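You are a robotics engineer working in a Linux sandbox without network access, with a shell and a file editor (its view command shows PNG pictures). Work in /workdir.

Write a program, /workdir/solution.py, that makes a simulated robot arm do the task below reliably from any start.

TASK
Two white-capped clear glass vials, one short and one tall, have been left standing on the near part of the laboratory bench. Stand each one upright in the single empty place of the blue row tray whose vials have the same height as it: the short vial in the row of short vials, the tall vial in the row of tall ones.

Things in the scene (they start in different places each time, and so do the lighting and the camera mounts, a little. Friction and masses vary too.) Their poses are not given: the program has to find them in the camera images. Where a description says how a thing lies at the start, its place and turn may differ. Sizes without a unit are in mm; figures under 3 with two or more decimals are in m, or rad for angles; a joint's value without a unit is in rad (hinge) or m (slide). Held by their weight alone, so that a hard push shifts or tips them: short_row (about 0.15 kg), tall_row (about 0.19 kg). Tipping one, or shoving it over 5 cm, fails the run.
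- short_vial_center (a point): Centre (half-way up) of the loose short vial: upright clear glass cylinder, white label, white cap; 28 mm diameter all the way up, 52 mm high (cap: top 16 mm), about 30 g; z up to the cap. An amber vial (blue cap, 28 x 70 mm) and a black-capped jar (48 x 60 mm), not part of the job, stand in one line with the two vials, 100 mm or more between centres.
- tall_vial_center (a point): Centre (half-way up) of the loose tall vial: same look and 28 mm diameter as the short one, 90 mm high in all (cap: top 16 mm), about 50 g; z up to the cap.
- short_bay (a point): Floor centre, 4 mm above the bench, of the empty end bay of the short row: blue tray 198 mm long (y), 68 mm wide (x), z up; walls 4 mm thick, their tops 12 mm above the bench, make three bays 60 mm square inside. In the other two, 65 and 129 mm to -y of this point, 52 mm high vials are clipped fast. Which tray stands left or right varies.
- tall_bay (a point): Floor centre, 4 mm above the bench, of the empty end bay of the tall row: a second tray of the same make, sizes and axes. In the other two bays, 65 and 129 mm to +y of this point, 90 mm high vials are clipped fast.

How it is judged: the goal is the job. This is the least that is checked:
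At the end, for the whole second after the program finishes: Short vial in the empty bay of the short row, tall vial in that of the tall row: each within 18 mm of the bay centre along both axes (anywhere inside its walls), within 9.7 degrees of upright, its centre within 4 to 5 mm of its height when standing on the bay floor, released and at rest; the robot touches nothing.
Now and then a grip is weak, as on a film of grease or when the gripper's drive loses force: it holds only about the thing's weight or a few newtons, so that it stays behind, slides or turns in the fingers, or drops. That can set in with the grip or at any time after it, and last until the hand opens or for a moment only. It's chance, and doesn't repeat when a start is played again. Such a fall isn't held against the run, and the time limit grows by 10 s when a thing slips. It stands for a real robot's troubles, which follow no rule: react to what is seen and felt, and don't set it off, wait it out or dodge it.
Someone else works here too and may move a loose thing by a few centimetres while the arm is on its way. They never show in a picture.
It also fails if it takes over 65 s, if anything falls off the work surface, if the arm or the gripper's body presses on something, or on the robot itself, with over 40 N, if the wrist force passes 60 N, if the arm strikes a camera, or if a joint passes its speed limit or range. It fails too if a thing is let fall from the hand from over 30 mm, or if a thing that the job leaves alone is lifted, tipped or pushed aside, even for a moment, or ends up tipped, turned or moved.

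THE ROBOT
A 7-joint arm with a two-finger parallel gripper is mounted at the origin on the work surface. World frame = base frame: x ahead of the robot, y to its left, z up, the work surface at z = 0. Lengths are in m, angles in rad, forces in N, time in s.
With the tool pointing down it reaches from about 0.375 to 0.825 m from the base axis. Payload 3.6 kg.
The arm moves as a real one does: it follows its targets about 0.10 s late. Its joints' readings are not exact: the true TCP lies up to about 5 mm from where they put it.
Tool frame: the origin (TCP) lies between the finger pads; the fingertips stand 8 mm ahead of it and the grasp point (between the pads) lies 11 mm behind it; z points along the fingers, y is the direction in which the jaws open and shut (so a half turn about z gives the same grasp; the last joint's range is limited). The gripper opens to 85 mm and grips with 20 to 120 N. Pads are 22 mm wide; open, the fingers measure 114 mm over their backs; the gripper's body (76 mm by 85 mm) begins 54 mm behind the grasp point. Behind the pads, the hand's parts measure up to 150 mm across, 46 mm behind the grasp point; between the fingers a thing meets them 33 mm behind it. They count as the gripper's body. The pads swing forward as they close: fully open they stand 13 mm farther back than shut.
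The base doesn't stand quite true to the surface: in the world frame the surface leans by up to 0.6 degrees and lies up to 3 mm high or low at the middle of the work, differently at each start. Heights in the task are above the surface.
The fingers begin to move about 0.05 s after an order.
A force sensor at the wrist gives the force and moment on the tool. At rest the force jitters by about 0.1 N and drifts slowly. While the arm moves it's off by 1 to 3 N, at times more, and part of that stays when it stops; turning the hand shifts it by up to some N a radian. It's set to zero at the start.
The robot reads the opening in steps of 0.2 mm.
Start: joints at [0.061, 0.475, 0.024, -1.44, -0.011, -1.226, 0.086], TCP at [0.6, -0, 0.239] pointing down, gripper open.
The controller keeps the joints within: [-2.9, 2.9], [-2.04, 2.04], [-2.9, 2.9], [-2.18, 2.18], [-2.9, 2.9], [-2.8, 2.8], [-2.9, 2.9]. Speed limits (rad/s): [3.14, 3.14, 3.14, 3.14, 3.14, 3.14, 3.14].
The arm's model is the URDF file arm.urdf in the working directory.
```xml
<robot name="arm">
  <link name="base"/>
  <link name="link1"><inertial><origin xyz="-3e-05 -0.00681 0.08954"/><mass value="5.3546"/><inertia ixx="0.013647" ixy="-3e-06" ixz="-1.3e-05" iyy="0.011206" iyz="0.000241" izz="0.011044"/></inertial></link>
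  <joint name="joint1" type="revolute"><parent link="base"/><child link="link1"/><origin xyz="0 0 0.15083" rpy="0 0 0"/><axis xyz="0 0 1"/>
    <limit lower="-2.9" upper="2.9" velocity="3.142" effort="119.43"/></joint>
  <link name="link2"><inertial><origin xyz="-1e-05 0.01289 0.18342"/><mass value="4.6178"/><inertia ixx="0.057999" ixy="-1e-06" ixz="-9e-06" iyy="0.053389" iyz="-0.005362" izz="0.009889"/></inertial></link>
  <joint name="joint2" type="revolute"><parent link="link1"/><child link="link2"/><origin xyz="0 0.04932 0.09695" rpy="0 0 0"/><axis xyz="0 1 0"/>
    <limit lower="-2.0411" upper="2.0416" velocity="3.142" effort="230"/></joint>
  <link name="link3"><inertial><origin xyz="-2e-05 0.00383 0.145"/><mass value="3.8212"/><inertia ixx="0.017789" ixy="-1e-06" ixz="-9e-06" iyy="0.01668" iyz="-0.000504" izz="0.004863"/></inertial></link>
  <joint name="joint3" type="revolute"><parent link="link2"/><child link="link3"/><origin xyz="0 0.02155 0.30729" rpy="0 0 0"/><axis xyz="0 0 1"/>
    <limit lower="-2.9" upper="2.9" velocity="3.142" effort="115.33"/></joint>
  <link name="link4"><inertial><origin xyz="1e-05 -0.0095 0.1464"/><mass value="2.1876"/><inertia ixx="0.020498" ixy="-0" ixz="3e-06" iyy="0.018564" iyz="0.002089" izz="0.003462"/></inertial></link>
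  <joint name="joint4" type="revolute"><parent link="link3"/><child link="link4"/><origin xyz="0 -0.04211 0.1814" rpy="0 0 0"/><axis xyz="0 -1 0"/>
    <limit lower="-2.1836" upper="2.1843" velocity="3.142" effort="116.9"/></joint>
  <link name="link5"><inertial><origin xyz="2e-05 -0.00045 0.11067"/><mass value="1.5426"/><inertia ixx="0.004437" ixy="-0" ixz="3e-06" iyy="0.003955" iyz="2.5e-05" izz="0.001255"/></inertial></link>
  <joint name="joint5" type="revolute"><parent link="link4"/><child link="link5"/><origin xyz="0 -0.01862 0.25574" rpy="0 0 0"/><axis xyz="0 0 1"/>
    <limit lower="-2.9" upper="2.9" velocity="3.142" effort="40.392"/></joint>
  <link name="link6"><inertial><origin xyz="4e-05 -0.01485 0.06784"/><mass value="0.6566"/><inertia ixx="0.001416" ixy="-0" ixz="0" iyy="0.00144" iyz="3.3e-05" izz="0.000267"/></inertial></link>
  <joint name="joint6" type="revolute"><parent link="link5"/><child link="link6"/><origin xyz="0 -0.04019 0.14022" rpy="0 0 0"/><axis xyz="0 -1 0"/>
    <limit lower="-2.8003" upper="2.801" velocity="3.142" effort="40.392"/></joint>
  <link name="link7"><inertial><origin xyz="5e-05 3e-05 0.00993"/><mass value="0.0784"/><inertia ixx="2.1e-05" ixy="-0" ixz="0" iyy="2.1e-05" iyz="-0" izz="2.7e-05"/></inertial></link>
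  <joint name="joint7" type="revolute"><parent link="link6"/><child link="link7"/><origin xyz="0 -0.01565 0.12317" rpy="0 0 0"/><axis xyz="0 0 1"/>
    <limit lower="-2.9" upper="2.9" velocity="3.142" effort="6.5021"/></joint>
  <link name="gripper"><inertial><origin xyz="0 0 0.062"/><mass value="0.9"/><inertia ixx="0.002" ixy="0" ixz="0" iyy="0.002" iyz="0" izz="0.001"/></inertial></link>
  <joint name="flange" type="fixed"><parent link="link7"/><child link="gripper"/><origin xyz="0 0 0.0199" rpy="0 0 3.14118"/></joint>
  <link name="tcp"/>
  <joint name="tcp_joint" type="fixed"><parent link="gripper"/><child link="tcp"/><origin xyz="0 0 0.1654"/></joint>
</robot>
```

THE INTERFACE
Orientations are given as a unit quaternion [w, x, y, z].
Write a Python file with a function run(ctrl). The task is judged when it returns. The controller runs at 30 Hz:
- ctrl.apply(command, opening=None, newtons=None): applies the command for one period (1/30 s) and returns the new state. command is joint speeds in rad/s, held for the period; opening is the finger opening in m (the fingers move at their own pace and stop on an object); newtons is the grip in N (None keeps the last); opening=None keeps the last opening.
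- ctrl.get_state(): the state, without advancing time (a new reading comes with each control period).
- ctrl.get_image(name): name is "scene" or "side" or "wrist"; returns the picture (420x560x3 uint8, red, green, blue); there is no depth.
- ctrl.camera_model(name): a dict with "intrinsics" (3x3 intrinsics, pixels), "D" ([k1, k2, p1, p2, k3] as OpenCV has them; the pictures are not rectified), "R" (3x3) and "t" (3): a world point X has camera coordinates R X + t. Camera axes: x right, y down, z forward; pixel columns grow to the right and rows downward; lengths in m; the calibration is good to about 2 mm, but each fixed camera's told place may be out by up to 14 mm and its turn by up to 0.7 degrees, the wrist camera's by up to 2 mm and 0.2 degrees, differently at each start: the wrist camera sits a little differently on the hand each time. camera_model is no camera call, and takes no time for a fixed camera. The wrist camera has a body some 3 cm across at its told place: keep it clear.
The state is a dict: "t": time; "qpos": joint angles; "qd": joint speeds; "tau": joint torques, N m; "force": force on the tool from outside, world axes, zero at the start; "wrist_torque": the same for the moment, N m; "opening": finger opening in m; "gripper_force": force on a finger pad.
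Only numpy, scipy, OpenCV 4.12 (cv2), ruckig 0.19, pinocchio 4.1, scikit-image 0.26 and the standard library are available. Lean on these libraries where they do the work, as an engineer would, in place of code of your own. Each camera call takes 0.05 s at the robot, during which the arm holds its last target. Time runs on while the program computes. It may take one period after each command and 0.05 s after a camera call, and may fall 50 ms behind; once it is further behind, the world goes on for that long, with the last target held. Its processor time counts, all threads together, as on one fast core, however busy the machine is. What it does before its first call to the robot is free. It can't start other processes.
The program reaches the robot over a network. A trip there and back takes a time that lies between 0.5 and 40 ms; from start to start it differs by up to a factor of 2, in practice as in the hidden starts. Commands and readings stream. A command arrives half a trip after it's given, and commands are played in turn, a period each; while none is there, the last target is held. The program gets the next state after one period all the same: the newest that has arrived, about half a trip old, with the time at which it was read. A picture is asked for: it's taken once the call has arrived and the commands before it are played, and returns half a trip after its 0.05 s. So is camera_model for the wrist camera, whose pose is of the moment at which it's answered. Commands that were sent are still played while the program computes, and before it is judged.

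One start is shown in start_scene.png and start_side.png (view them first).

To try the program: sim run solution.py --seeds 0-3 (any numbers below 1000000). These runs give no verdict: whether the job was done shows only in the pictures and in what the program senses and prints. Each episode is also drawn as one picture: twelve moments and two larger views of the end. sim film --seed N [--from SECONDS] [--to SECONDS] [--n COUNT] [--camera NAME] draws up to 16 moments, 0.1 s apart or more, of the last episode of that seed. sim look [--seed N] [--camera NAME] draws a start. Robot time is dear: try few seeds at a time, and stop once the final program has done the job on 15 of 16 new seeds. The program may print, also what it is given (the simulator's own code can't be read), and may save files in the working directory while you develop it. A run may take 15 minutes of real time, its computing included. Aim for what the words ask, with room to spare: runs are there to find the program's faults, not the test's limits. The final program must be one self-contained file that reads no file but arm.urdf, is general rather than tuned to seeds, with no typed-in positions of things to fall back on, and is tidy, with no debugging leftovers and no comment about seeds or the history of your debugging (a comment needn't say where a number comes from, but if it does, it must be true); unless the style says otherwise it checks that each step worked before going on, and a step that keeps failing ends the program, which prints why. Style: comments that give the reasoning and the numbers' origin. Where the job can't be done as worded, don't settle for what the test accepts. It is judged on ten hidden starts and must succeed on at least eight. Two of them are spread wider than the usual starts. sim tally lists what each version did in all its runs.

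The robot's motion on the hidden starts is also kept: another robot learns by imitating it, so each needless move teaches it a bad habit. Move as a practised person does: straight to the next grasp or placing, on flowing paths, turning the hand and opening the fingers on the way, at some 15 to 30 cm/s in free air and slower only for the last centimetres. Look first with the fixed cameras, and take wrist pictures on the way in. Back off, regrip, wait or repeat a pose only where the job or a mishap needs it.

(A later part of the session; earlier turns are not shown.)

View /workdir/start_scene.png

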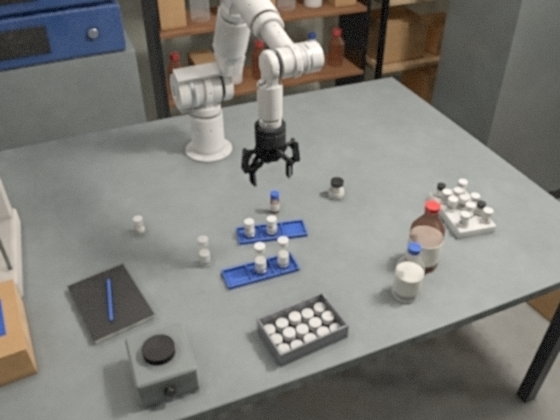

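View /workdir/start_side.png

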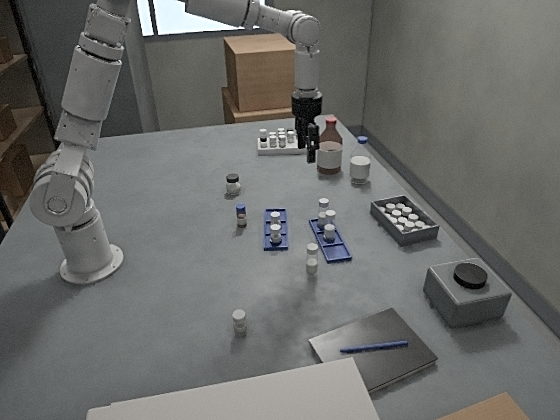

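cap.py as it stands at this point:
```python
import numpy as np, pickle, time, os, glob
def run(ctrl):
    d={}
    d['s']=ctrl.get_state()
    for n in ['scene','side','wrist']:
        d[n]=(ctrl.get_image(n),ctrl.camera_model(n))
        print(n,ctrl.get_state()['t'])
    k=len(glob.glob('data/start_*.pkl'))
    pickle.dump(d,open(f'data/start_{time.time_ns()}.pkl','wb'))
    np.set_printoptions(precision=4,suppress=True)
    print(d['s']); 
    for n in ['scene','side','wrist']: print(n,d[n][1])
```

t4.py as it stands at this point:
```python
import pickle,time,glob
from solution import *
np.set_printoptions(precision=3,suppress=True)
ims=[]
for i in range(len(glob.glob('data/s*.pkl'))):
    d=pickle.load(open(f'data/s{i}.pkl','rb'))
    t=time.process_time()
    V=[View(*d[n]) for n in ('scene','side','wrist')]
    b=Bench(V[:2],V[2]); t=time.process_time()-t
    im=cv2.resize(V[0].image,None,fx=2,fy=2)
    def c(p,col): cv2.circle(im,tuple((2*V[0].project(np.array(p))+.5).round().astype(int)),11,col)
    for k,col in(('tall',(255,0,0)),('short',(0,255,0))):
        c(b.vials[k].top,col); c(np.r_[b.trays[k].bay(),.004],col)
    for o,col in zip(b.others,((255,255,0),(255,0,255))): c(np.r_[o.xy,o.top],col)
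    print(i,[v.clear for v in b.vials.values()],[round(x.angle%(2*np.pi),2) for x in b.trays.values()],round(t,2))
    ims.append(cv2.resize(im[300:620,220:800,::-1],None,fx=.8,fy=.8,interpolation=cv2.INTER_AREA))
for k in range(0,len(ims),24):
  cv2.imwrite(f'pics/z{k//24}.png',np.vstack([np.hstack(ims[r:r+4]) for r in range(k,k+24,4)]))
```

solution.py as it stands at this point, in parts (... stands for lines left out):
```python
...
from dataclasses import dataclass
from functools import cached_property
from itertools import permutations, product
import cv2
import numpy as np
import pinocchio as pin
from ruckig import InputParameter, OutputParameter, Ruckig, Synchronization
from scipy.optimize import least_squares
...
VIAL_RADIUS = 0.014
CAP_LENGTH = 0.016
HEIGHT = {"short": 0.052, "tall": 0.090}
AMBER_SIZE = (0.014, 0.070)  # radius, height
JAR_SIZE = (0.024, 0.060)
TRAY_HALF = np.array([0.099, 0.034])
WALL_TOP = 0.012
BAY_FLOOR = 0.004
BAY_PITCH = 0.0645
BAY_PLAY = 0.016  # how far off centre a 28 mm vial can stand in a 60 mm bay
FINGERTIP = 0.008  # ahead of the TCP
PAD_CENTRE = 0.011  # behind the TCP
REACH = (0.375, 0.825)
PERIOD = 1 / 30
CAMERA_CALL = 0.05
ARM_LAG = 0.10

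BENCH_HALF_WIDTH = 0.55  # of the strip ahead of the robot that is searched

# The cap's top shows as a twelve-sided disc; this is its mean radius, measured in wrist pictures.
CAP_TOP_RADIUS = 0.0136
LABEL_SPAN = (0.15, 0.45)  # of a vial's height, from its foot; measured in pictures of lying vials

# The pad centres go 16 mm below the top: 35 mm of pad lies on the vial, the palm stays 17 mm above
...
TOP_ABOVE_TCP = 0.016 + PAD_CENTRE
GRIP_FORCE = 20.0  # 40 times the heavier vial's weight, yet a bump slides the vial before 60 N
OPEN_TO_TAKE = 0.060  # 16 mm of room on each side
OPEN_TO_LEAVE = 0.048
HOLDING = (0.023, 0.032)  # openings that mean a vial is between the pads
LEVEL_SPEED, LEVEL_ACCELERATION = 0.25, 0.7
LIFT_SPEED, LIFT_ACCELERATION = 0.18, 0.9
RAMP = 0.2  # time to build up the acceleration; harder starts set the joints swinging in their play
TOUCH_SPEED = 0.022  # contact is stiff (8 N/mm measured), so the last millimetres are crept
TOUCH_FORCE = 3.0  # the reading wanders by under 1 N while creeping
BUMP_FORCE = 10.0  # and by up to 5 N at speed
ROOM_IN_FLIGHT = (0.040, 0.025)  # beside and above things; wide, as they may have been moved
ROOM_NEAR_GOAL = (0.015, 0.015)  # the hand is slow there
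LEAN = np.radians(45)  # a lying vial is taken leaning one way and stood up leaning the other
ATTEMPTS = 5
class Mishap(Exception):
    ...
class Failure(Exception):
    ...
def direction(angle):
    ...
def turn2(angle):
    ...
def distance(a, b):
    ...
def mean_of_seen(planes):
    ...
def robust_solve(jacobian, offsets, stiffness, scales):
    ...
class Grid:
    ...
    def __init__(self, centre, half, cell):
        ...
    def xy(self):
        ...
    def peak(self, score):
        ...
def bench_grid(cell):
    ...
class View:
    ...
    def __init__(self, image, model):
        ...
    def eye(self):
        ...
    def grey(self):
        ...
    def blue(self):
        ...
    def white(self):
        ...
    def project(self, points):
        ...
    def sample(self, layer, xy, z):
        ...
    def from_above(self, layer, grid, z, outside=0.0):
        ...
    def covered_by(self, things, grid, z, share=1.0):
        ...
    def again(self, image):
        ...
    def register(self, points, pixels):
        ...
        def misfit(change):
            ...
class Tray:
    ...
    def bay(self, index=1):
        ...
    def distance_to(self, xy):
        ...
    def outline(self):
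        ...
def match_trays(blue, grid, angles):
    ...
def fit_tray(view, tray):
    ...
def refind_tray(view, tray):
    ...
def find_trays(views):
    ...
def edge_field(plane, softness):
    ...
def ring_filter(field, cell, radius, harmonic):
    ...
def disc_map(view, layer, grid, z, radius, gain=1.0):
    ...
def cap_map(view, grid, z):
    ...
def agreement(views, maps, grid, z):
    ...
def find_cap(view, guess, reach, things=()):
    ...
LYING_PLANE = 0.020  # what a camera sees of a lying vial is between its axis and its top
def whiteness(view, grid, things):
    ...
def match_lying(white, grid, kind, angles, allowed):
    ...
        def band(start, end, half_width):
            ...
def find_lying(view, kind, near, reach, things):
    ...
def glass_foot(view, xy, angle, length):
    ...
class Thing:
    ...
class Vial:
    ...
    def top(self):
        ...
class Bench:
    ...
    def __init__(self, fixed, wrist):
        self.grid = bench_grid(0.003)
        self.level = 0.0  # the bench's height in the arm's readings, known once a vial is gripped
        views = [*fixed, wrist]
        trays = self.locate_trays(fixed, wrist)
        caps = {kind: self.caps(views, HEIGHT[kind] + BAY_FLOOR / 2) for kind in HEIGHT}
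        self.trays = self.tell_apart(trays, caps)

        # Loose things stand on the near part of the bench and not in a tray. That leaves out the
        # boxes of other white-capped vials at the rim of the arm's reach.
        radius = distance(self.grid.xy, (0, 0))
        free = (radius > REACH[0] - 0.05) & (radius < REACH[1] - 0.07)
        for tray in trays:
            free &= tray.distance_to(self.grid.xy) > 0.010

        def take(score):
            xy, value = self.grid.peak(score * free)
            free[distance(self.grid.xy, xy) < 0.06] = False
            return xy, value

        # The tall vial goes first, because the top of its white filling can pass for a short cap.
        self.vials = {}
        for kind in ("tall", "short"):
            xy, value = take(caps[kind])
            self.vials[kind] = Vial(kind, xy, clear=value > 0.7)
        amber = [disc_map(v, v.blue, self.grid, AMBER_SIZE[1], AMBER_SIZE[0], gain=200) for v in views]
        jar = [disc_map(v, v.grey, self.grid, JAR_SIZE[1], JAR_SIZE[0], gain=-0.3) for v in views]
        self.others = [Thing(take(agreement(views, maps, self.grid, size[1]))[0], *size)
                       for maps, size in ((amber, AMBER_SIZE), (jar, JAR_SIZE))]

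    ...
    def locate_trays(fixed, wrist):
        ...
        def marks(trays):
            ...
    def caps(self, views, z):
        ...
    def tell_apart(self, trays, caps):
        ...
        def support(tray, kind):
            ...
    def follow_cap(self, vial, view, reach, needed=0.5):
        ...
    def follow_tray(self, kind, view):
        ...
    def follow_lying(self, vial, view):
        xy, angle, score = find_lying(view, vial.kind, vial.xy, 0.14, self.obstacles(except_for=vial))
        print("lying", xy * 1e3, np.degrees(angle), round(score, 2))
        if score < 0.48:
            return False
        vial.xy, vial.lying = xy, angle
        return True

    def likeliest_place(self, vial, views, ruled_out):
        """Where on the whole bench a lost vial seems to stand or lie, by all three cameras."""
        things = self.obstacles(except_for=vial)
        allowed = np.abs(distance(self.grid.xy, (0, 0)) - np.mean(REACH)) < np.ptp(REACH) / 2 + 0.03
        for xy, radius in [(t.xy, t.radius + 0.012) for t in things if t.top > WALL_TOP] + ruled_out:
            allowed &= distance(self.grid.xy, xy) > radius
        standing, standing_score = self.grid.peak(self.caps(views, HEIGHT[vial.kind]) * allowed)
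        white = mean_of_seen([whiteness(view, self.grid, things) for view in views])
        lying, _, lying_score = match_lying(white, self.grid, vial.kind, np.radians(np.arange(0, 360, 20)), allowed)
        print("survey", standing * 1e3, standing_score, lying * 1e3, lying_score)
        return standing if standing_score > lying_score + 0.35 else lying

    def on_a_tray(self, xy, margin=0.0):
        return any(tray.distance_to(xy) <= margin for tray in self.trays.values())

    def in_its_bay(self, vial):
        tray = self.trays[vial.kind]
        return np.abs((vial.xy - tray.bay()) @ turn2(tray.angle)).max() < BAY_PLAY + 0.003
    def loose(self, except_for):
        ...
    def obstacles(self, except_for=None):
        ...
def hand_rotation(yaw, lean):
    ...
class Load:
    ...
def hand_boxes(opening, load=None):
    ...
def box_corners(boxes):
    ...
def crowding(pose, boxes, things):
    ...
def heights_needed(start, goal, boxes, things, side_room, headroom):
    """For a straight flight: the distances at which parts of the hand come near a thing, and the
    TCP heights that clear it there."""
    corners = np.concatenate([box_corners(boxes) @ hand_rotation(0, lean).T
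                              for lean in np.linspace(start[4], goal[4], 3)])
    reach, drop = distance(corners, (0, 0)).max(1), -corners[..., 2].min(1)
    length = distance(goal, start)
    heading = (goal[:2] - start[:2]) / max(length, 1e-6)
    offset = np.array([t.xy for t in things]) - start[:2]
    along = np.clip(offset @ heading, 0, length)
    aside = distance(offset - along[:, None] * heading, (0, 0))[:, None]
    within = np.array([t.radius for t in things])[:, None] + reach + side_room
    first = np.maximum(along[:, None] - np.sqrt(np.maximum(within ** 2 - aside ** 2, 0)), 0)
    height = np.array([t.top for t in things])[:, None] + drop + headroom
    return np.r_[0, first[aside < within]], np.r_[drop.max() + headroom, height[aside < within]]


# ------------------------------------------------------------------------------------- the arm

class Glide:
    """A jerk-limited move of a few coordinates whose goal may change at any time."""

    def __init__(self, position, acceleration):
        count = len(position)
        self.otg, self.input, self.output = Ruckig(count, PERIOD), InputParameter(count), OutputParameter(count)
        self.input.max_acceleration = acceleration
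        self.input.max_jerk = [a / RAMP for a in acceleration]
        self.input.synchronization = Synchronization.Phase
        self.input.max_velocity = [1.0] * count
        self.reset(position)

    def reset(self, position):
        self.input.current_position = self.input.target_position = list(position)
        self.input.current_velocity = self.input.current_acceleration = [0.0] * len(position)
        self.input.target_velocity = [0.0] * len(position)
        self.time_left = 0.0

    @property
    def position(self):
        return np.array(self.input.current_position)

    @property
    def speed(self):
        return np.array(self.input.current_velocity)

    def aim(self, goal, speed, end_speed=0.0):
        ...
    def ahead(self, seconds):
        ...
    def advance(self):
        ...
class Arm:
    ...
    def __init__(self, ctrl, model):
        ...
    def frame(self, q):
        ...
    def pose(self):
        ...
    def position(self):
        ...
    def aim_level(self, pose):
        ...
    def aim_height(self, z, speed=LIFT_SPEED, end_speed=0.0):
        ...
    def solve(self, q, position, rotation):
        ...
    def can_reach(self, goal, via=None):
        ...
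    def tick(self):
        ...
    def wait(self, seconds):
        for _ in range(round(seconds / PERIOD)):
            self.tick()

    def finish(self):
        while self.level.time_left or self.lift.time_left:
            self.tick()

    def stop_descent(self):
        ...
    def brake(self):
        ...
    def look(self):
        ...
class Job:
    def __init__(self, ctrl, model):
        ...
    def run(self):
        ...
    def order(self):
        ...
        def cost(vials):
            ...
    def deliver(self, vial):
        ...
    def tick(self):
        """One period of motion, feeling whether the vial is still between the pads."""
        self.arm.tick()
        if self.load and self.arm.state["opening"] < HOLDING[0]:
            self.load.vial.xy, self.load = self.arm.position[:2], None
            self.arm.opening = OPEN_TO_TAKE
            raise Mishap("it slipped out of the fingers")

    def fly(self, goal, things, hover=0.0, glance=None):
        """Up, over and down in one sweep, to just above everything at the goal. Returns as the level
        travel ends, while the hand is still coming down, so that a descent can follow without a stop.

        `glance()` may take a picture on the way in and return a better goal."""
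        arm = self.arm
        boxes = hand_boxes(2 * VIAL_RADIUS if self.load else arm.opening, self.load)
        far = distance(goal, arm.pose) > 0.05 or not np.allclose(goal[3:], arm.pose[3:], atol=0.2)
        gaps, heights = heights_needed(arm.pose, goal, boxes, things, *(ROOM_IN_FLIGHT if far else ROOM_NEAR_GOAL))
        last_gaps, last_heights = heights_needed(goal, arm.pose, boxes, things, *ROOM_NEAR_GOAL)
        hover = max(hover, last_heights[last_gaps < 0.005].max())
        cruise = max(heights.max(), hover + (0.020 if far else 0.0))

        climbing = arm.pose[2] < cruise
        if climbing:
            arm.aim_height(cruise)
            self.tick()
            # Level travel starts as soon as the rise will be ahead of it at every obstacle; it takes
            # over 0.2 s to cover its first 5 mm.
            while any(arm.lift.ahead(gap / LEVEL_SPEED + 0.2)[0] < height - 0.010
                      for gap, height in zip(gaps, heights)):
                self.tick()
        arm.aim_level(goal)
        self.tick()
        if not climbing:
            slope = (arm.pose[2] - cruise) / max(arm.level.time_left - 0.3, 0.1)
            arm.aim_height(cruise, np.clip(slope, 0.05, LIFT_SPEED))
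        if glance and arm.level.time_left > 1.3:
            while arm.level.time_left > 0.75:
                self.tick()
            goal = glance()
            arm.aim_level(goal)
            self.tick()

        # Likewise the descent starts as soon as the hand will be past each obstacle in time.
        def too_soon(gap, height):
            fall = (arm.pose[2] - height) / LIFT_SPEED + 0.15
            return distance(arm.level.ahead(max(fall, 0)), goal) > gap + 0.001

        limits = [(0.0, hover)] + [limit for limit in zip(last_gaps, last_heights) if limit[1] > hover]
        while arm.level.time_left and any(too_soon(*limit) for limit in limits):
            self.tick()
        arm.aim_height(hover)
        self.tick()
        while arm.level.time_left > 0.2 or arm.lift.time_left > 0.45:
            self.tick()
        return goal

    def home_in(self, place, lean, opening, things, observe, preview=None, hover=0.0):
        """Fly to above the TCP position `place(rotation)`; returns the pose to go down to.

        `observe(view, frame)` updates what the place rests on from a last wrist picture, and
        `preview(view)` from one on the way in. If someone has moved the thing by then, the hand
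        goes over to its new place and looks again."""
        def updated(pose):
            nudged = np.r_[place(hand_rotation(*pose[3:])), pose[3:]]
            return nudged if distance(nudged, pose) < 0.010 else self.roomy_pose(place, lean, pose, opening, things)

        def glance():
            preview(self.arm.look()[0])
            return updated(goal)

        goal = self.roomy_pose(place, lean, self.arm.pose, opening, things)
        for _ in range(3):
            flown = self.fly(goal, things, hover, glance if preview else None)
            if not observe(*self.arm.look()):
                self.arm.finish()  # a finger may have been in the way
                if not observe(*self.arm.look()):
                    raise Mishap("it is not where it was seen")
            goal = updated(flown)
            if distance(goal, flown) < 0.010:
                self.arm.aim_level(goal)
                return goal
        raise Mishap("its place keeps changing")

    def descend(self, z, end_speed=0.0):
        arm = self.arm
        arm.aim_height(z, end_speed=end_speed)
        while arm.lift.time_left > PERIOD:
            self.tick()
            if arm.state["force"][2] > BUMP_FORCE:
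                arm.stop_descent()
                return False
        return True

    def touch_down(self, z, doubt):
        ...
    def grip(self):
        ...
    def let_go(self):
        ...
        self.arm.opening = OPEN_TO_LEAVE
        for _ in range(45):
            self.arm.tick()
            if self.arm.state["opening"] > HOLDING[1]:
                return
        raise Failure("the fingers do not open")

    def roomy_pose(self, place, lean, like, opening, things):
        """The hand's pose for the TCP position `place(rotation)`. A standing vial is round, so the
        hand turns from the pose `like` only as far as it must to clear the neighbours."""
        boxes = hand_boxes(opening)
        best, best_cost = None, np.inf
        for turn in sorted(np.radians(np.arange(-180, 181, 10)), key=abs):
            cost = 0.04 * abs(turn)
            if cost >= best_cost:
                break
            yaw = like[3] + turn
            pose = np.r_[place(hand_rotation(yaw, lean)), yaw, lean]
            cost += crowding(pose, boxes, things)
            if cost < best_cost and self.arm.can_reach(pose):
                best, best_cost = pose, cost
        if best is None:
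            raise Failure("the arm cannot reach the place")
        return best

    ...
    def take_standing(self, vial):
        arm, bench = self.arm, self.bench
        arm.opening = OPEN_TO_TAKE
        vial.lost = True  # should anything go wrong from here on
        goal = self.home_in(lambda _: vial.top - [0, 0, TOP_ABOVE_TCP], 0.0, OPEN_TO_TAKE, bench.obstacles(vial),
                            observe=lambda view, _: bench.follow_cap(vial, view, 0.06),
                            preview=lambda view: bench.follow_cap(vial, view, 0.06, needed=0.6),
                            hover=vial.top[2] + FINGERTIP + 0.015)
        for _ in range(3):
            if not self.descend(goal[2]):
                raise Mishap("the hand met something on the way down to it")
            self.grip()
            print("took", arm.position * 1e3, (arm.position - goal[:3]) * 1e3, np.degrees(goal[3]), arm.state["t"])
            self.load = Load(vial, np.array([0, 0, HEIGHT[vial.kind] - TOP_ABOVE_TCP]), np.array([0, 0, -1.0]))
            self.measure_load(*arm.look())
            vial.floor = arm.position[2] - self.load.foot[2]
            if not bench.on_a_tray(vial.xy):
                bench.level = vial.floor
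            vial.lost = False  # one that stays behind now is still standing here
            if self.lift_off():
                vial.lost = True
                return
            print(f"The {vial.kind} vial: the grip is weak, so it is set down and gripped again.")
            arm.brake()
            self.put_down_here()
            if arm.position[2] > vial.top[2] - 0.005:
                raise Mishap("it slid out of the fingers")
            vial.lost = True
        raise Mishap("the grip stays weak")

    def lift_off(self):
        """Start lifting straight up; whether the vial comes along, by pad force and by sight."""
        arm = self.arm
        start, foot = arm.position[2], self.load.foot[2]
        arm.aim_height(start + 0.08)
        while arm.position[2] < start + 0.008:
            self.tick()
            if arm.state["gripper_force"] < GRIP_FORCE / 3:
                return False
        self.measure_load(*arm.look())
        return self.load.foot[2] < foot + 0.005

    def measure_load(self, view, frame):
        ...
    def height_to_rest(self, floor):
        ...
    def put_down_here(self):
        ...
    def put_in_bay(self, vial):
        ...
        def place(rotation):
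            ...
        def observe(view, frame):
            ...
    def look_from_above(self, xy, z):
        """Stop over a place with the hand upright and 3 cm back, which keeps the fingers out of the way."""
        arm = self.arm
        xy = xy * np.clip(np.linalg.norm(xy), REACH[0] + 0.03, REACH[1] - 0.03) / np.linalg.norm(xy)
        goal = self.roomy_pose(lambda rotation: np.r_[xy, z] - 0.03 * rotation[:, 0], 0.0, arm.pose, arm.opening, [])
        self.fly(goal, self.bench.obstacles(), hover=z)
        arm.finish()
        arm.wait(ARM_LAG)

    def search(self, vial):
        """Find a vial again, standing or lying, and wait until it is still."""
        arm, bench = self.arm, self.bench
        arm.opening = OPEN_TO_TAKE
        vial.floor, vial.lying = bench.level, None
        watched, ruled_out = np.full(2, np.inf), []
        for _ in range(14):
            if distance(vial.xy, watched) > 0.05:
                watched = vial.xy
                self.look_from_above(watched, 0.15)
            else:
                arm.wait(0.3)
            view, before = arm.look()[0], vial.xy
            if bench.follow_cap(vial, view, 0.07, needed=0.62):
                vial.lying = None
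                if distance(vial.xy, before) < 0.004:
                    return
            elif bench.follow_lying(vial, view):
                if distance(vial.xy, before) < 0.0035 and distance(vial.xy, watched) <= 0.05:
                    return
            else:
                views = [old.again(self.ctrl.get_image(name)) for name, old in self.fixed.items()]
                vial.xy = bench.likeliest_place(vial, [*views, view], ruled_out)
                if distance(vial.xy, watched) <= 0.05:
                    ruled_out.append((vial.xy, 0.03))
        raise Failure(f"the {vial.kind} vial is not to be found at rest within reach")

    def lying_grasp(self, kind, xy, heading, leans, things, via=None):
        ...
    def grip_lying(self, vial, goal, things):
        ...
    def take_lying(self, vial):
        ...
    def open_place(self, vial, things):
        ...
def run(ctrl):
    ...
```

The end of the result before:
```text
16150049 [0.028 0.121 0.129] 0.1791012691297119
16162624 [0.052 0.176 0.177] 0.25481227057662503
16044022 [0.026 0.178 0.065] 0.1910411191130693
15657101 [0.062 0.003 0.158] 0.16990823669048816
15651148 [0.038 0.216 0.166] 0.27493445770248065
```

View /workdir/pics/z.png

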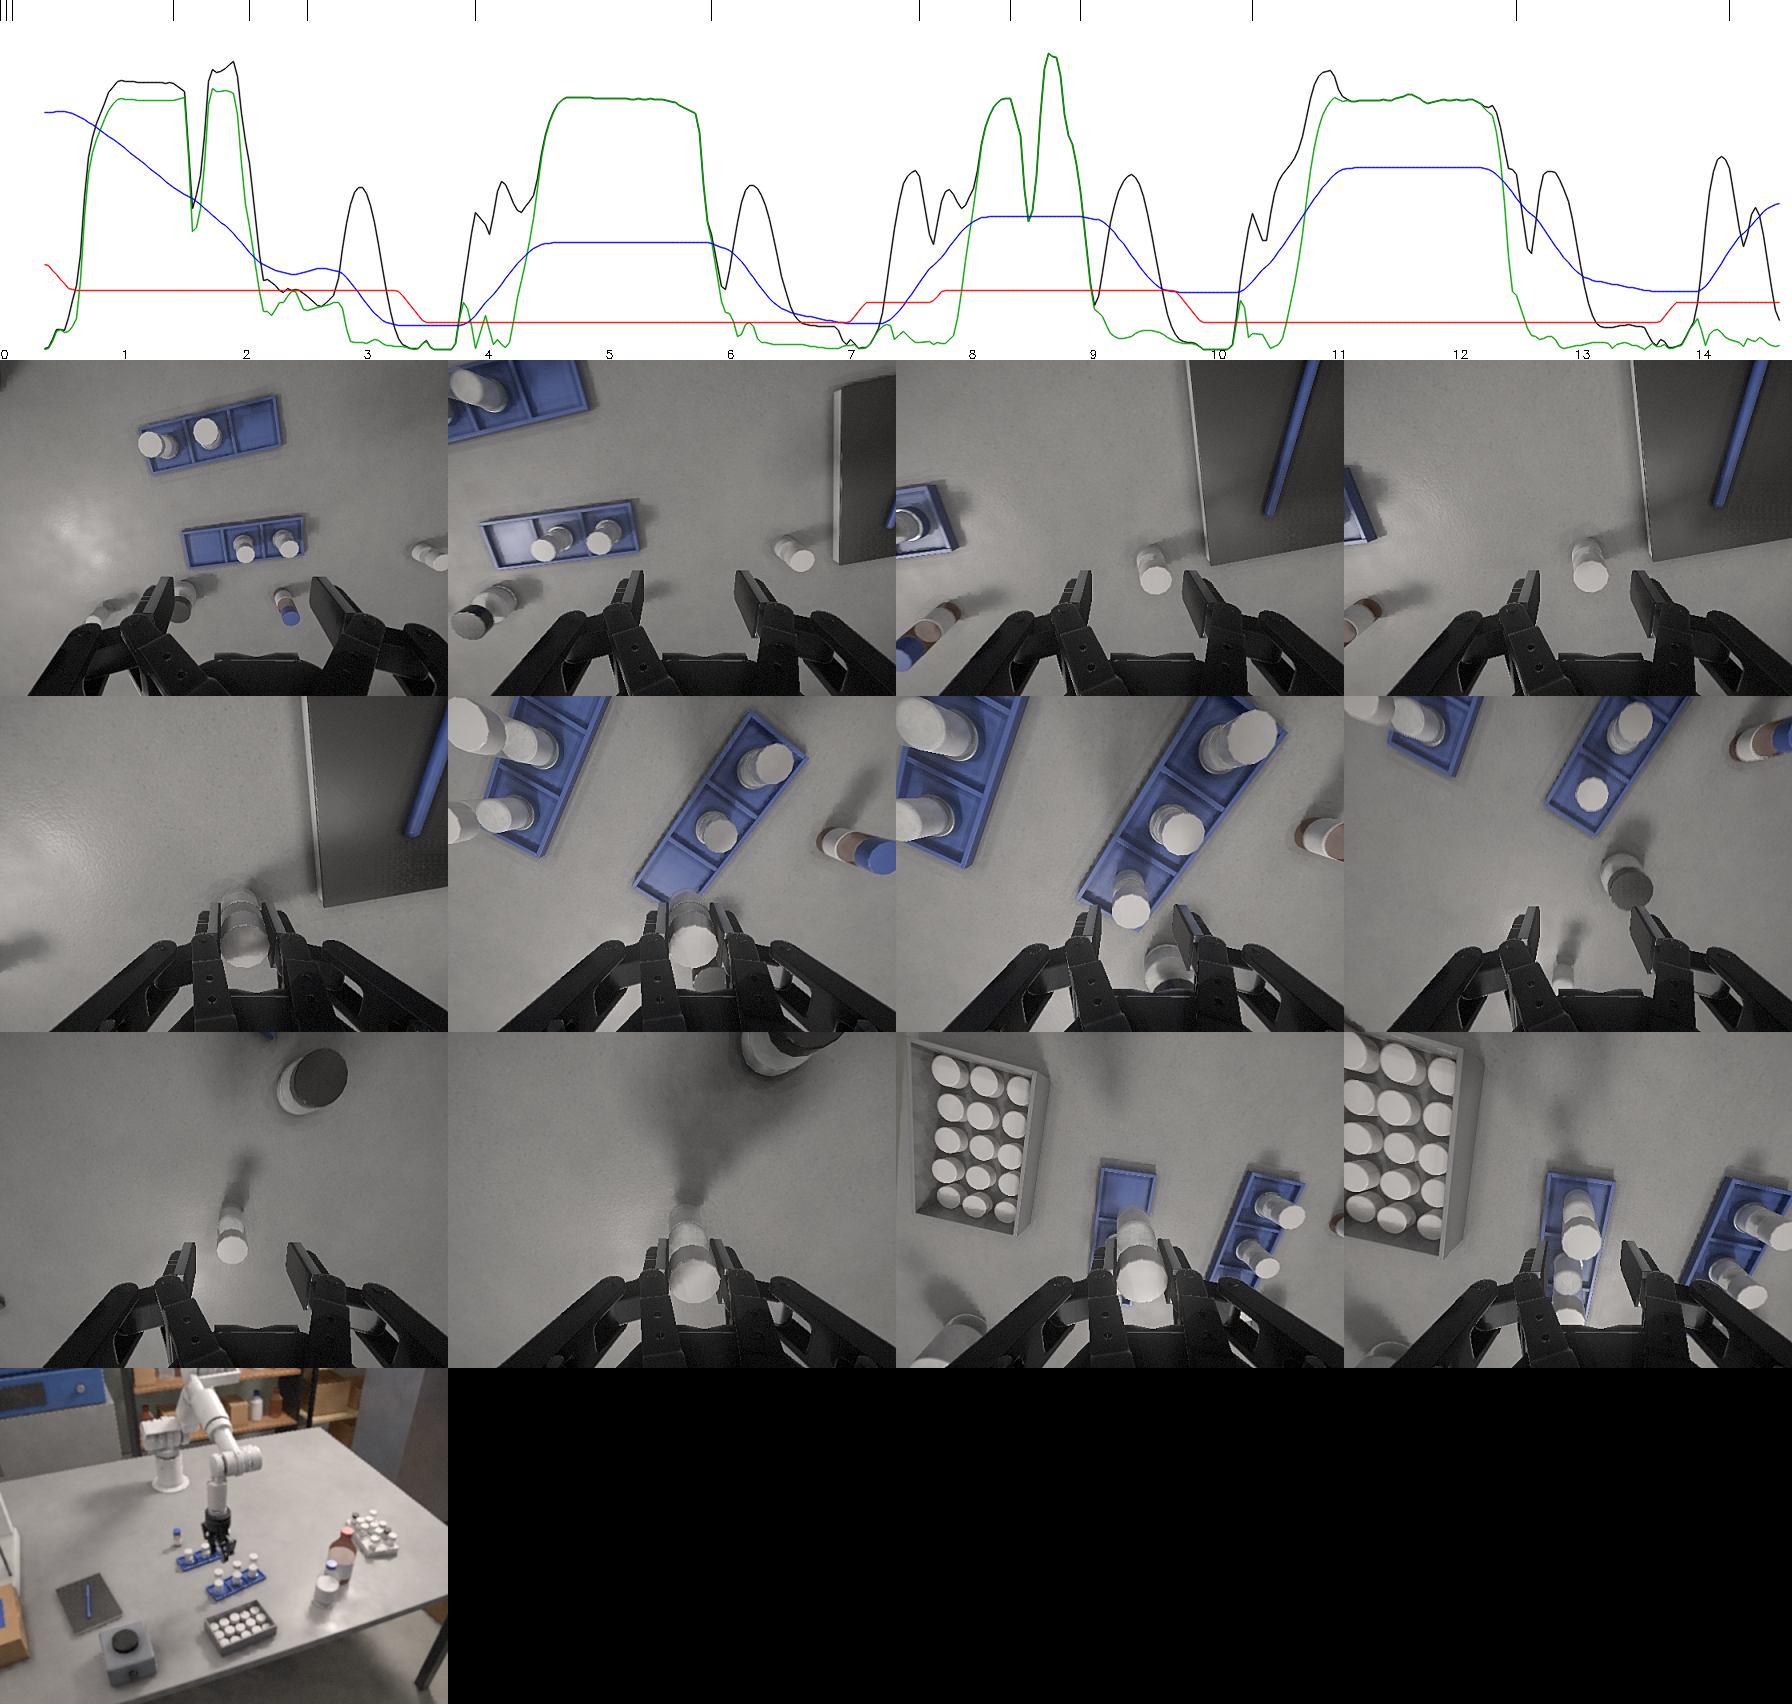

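```bash
cd /workdir; python - <<'E'
s=open('solution.py').read()
def rep(a,b):
    global s
    assert a in s,a
    s=s.replace(a,b)
def between(a,b,new):
    global s
    i=s.index(a);j=s.index(b,i);s=s[:i]+new+s[j:]
between("        if glance and arm","\n        # Likewise","")
rep("def fly(self, goal, things, hover=0.0, glance=None):","def fly(self, goal, things, hover=0.0):")
rep('''without a stop.

        `glance()` may take a picture on the way in and return a better goal."""''','without a stop."""')
rep("            self.tick()\n        return goal\n\n    def home_in","            self.tick()\n\n    def home_in")
rep("/ LIFT_SPEED + 0.15\n","/ LIFT_SPEED + 0.2\n")
rep("(0.020 if far","(0.030 if far")
between("    def home_in","    def descend",'''    def home_in(self, place, lean, opening, things, observe, hover=0.0):
        """Fly to above the TCP position `place(rotation)`; returns the pose to go down to.

        On the way in, `observe(view, frame)` updates what the place rests on from a wrist picture.
        Up to 10 mm is corrected during the descent. If someone has moved the thing further, the
        hand goes over to its new place and looks again."""
        arm = self.arm
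        for _ in range(3):
            flown = self.roomy_pose(place, lean, opening, things)
            self.fly(flown, things, hover)
            if not observe(*arm.look()):
                arm.finish()  # a finger may have been in the way
                if not observe(*arm.look()):
                    raise Mishap("it is not where it was seen")
            goal = np.r_[place(hand_rotation(*flown[3:])), flown[3:]]
            if distance(goal, flown) < 0.010:
                arm.aim_level(goal)
                return goal
        raise Mishap("its place keeps changing")

''')
rep("def roomy_pose(self, place, lean, like, opening, things)","def roomy_pose(self, place, lean, opening, things)")
rep("turns from the pose `like` only","turns only")
rep("yaw = like[3] + turn","yaw = self.arm.level.goal[2] + turn")
rep("0.0, arm.pose, arm.opening, [])","0.0, arm.opening, [])")
rep('''    @property
    def speed(self):''','''    @property
    def goal(self):
        return np.array(self.input.target_position)

    @property
    def speed(self):''')
rep("""                            observe=lambda view, _: bench.follow_cap(vial, view, 0.06),
                            preview=lambda view: bench.follow_cap(vial, view, 0.06, needed=0.6),
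""","""                            observe=lambda view, _: bench.follow_cap(vial, view, 0.06),
""")
rep("""            self.measure_load(*arm.look())
            vial.floor = arm""","""            view, frame = arm.look()
            self.measure_load(view, frame)
            self.place_unclear(vial, view)
            vial.floor = arm""")
rep("    def lift_off",'''    def place_unclear(self, held, wrist):
        """The hand may have hidden the other vial at the start. It is elsewhere now, so look again."""
        held.clear = True
        for vial in self.bench.vials.values():
            if not vial.clear:
                vial.xy, _ = self.bench.best_standing(vial, [*self.fixed_views(), wrist])
                vial.clear = True

    def fixed_views(self):
        return [view.again(self.ctrl.get_image(name)) for name, view in self.fixed.items()]

    def lift_off''')
rep("""                views = [old.again(self.ctrl.get_image(name)) for name, old in self.fixed.items()]
                vial.xy = bench.likeliest_place(vial, [*views, view], ruled_out)""","""                vial.xy = bench.likeliest_place(vial, [*self.fixed_views(), view], ruled_out)""")
rep("ruled_out.append((vial.xy, 0.03))","ruled_out.append(vial.xy)")
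between("    def likeliest_place","    def on_a_tray",'''    def vacant(self, vial, outermost, ruled_out=()):
        """The cells within reach that nothing else is known to stand on."""
        radius = distance(self.grid.xy, (0, 0))
        cells = (radius > REACH[0] - 0.05) & (radius < outermost)
        for thing in self.obstacles(vial) + [Thing(xy, 0.02, 1.0) for xy in ruled_out]:
            if thing.top > WALL_TOP:
                cells &= distance(self.grid.xy, thing.xy) > thing.radius + VIAL_RADIUS
        return cells

    def best_standing(self, vial, views, ruled_out=()):
        return self.grid.peak(self.caps(views, HEIGHT[vial.kind]) * self.vacant(vial, NEAR_BENCH, ruled_out))

    def likeliest_place(self, vial, views, ruled_out):
        """Where on the whole bench a lost vial seems to stand or lie, by all three cameras."""
        standing, standing_score = self.best_standing(vial, views, ruled_out)
        white = mean_of_seen([whiteness(view, self.grid, self.obstacles(vial)) for view in views])
        lying, _, lying_score = match_lying(white, self.grid, vial.kind, np.radians(np.arange(0, 360, 20)),
                                            self.vacant(vial, REACH[1] + 0.02, ruled_out))
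        print("survey", standing * 1e3, standing_score, lying * 1e3, lying_score)
        # In trials a real vial scored about 0.85 standing or 0.5 lying, and chance up to 0.7 or 0.2.
        return standing if standing_score > lying_score + 0.35 else lying

''')
rep("(radius < REACH[1] - 0.07)","(radius < NEAR_BENCH)")
rep("BENCH_HALF_WIDTH = 0.55","NEAR_BENCH = REACH[1] - 0.07  # how far from the base standing vials are sought\nBENCH_HALF_WIDTH = 0.55")
rep("            self.vials[kind] = Vial(kind, xy, clear","            print(kind, xy, round(value,2), round(float((caps[kind]*free).max()),2), end=' ')\n            self.vials[kind] = Vial(kind, xy, clear")
open('solution.py','w').write(s)
E
sim run cap.py --seeds 100-123 >/dev/null; i=24; for f in $(ls data/start_*.pkl|sort); do mv $f data/s$i.pkl; i=$((i+1)); done; python t4.py | sed 's/np.float64//g' | tail -24
```

View /workdir/pics/z1.png

```text
tall [0.387 0.177] 0.73 0.46 short [ 0.393 -0.255] 0.76 0.52 24 [True, True] [(1.75), (4.8)] 0.28
tall [0.387 0.195] 0.74 0.45 short [ 0.495 -0.195] 0.96 0.49 25 [True, True] [(1.34), (4.92)] 0.27
tall [ 0.486 -0.087] 0.93 0.47 short [0.558 0.27 ] 0.95 0.45 26 [True, True] [(1.62), (4.65)] 0.28
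tall [ 0.534 -0.114] 0.92 0.41 short [ 0.399 -0.363] 0.87 0.45 27 [True, True] [(1.47), (4.75)] 0.29
tall [ 0.525 -0.333] 0.71 0.55 short [ 0.534 -0.006] 0.94 0.48 28 [True, True] [(1.55), (4.55)] 0.27
tall [0.393 0.192] 0.74 0.54 short [ 0.474 -0.096] 0.92 0.49 29 [True, True] [(1.58), (4.74)] 0.29
tall [ 0.549 -0.234] 0.94 0.41 short [ 0.516 -0.111] 0.95 0.57 30 [True, True] [(1.38), (4.67)] 0.26
tall [0.459 0.159] 0.78 0.46 short [0.591 0.213] 0.92 0.45 31 [True, True] [(1.69), (4.96)] 0.28
tall [0.561 0.312] 0.75 0.51 short [ 0.426 -0.327] 0.94 0.6 32 [True, True] [(1.5), (4.9)] 0.31
tall [ 0.45  -0.141] 0.73 0.46 short [0.441 0.045] 0.93 0.55 33 [True, True] [(1.47), (4.71)] 0.3
tall [ 0.519 -0.165] 0.94 0.55 short [0.36  0.222] 0.7 0.45 34 [True, False] [(1.65), (4.95)] 0.26
tall [ 0.558 -0.159] 0.96 0.42 short [ 0.531 -0.282] 0.96 0.47 35 [True, True] [(1.56), (4.82)] 0.29
tall [0.375 0.3  ] 0.86 0.54 short [ 0.444 -0.012] 0.89 0.58 36 [True, True] [(1.34), (4.6)] 0.25
tall [ 0.429 -0.333] 0.74 0.45 short [0.474 0.231] 0.91 0.46 37 [True, True] [(1.63), (4.55)] 0.18
tall [ 0.408 -0.141] 0.91 0.52 short [0.435 0.135] 0.74 0.53 38 [True, True] [(1.67), (4.72)] 0.2
tall [ 0.489 -0.114] 0.72 0.47 short [0.444 0.141] 0.74 0.45 39 [True, True] [(1.73), (4.67)] 0.19
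tall [0.51  0.207] 0.94 0.43 short [ 0.477 -0.015] 0.95 0.45 40 [True, True] [(1.8), (4.73)] 0.18
tall [ 0.573 -0.144] 0.91 0.37 short [ 0.51  -0.039] 0.93 0.47 41 [True, True] [(1.5), (4.66)] 0.18
tall [0.459 0.168] 0.97 0.45 short [ 0.486 -0.051] 0.96 0.49 42 [True, True] [(1.39), (4.47)] 0.19
tall [0.423 0.195] 0.74 0.56 short [0.45  0.318] 0.93 0.39 43 [True, True] [(1.43), (4.92)] 0.19
tall [0.459 0.036] 0.88 0.45 short [0.486 0.177] 0.9 0.38 44 [True, True] [(1.65), (4.65)] 0.19
tall [ 0.555 -0.222] 0.9 0.51 short [0.339 0.318] 0.87 0.6 45 [True, True] [(1.62), (4.66)] 0.19
tall [0.42  0.249] 0.93 0.49 short [ 0.438 -0.297] 0.94 0.61 46 [True, True] [(1.43), (4.49)] 0.18
tall [0.447 0.135] 0.73 0.42 short [ 0.531 -0.015] 0.96 0.46 47 [True, True] [(1.42), (4.61)] 0.19
```

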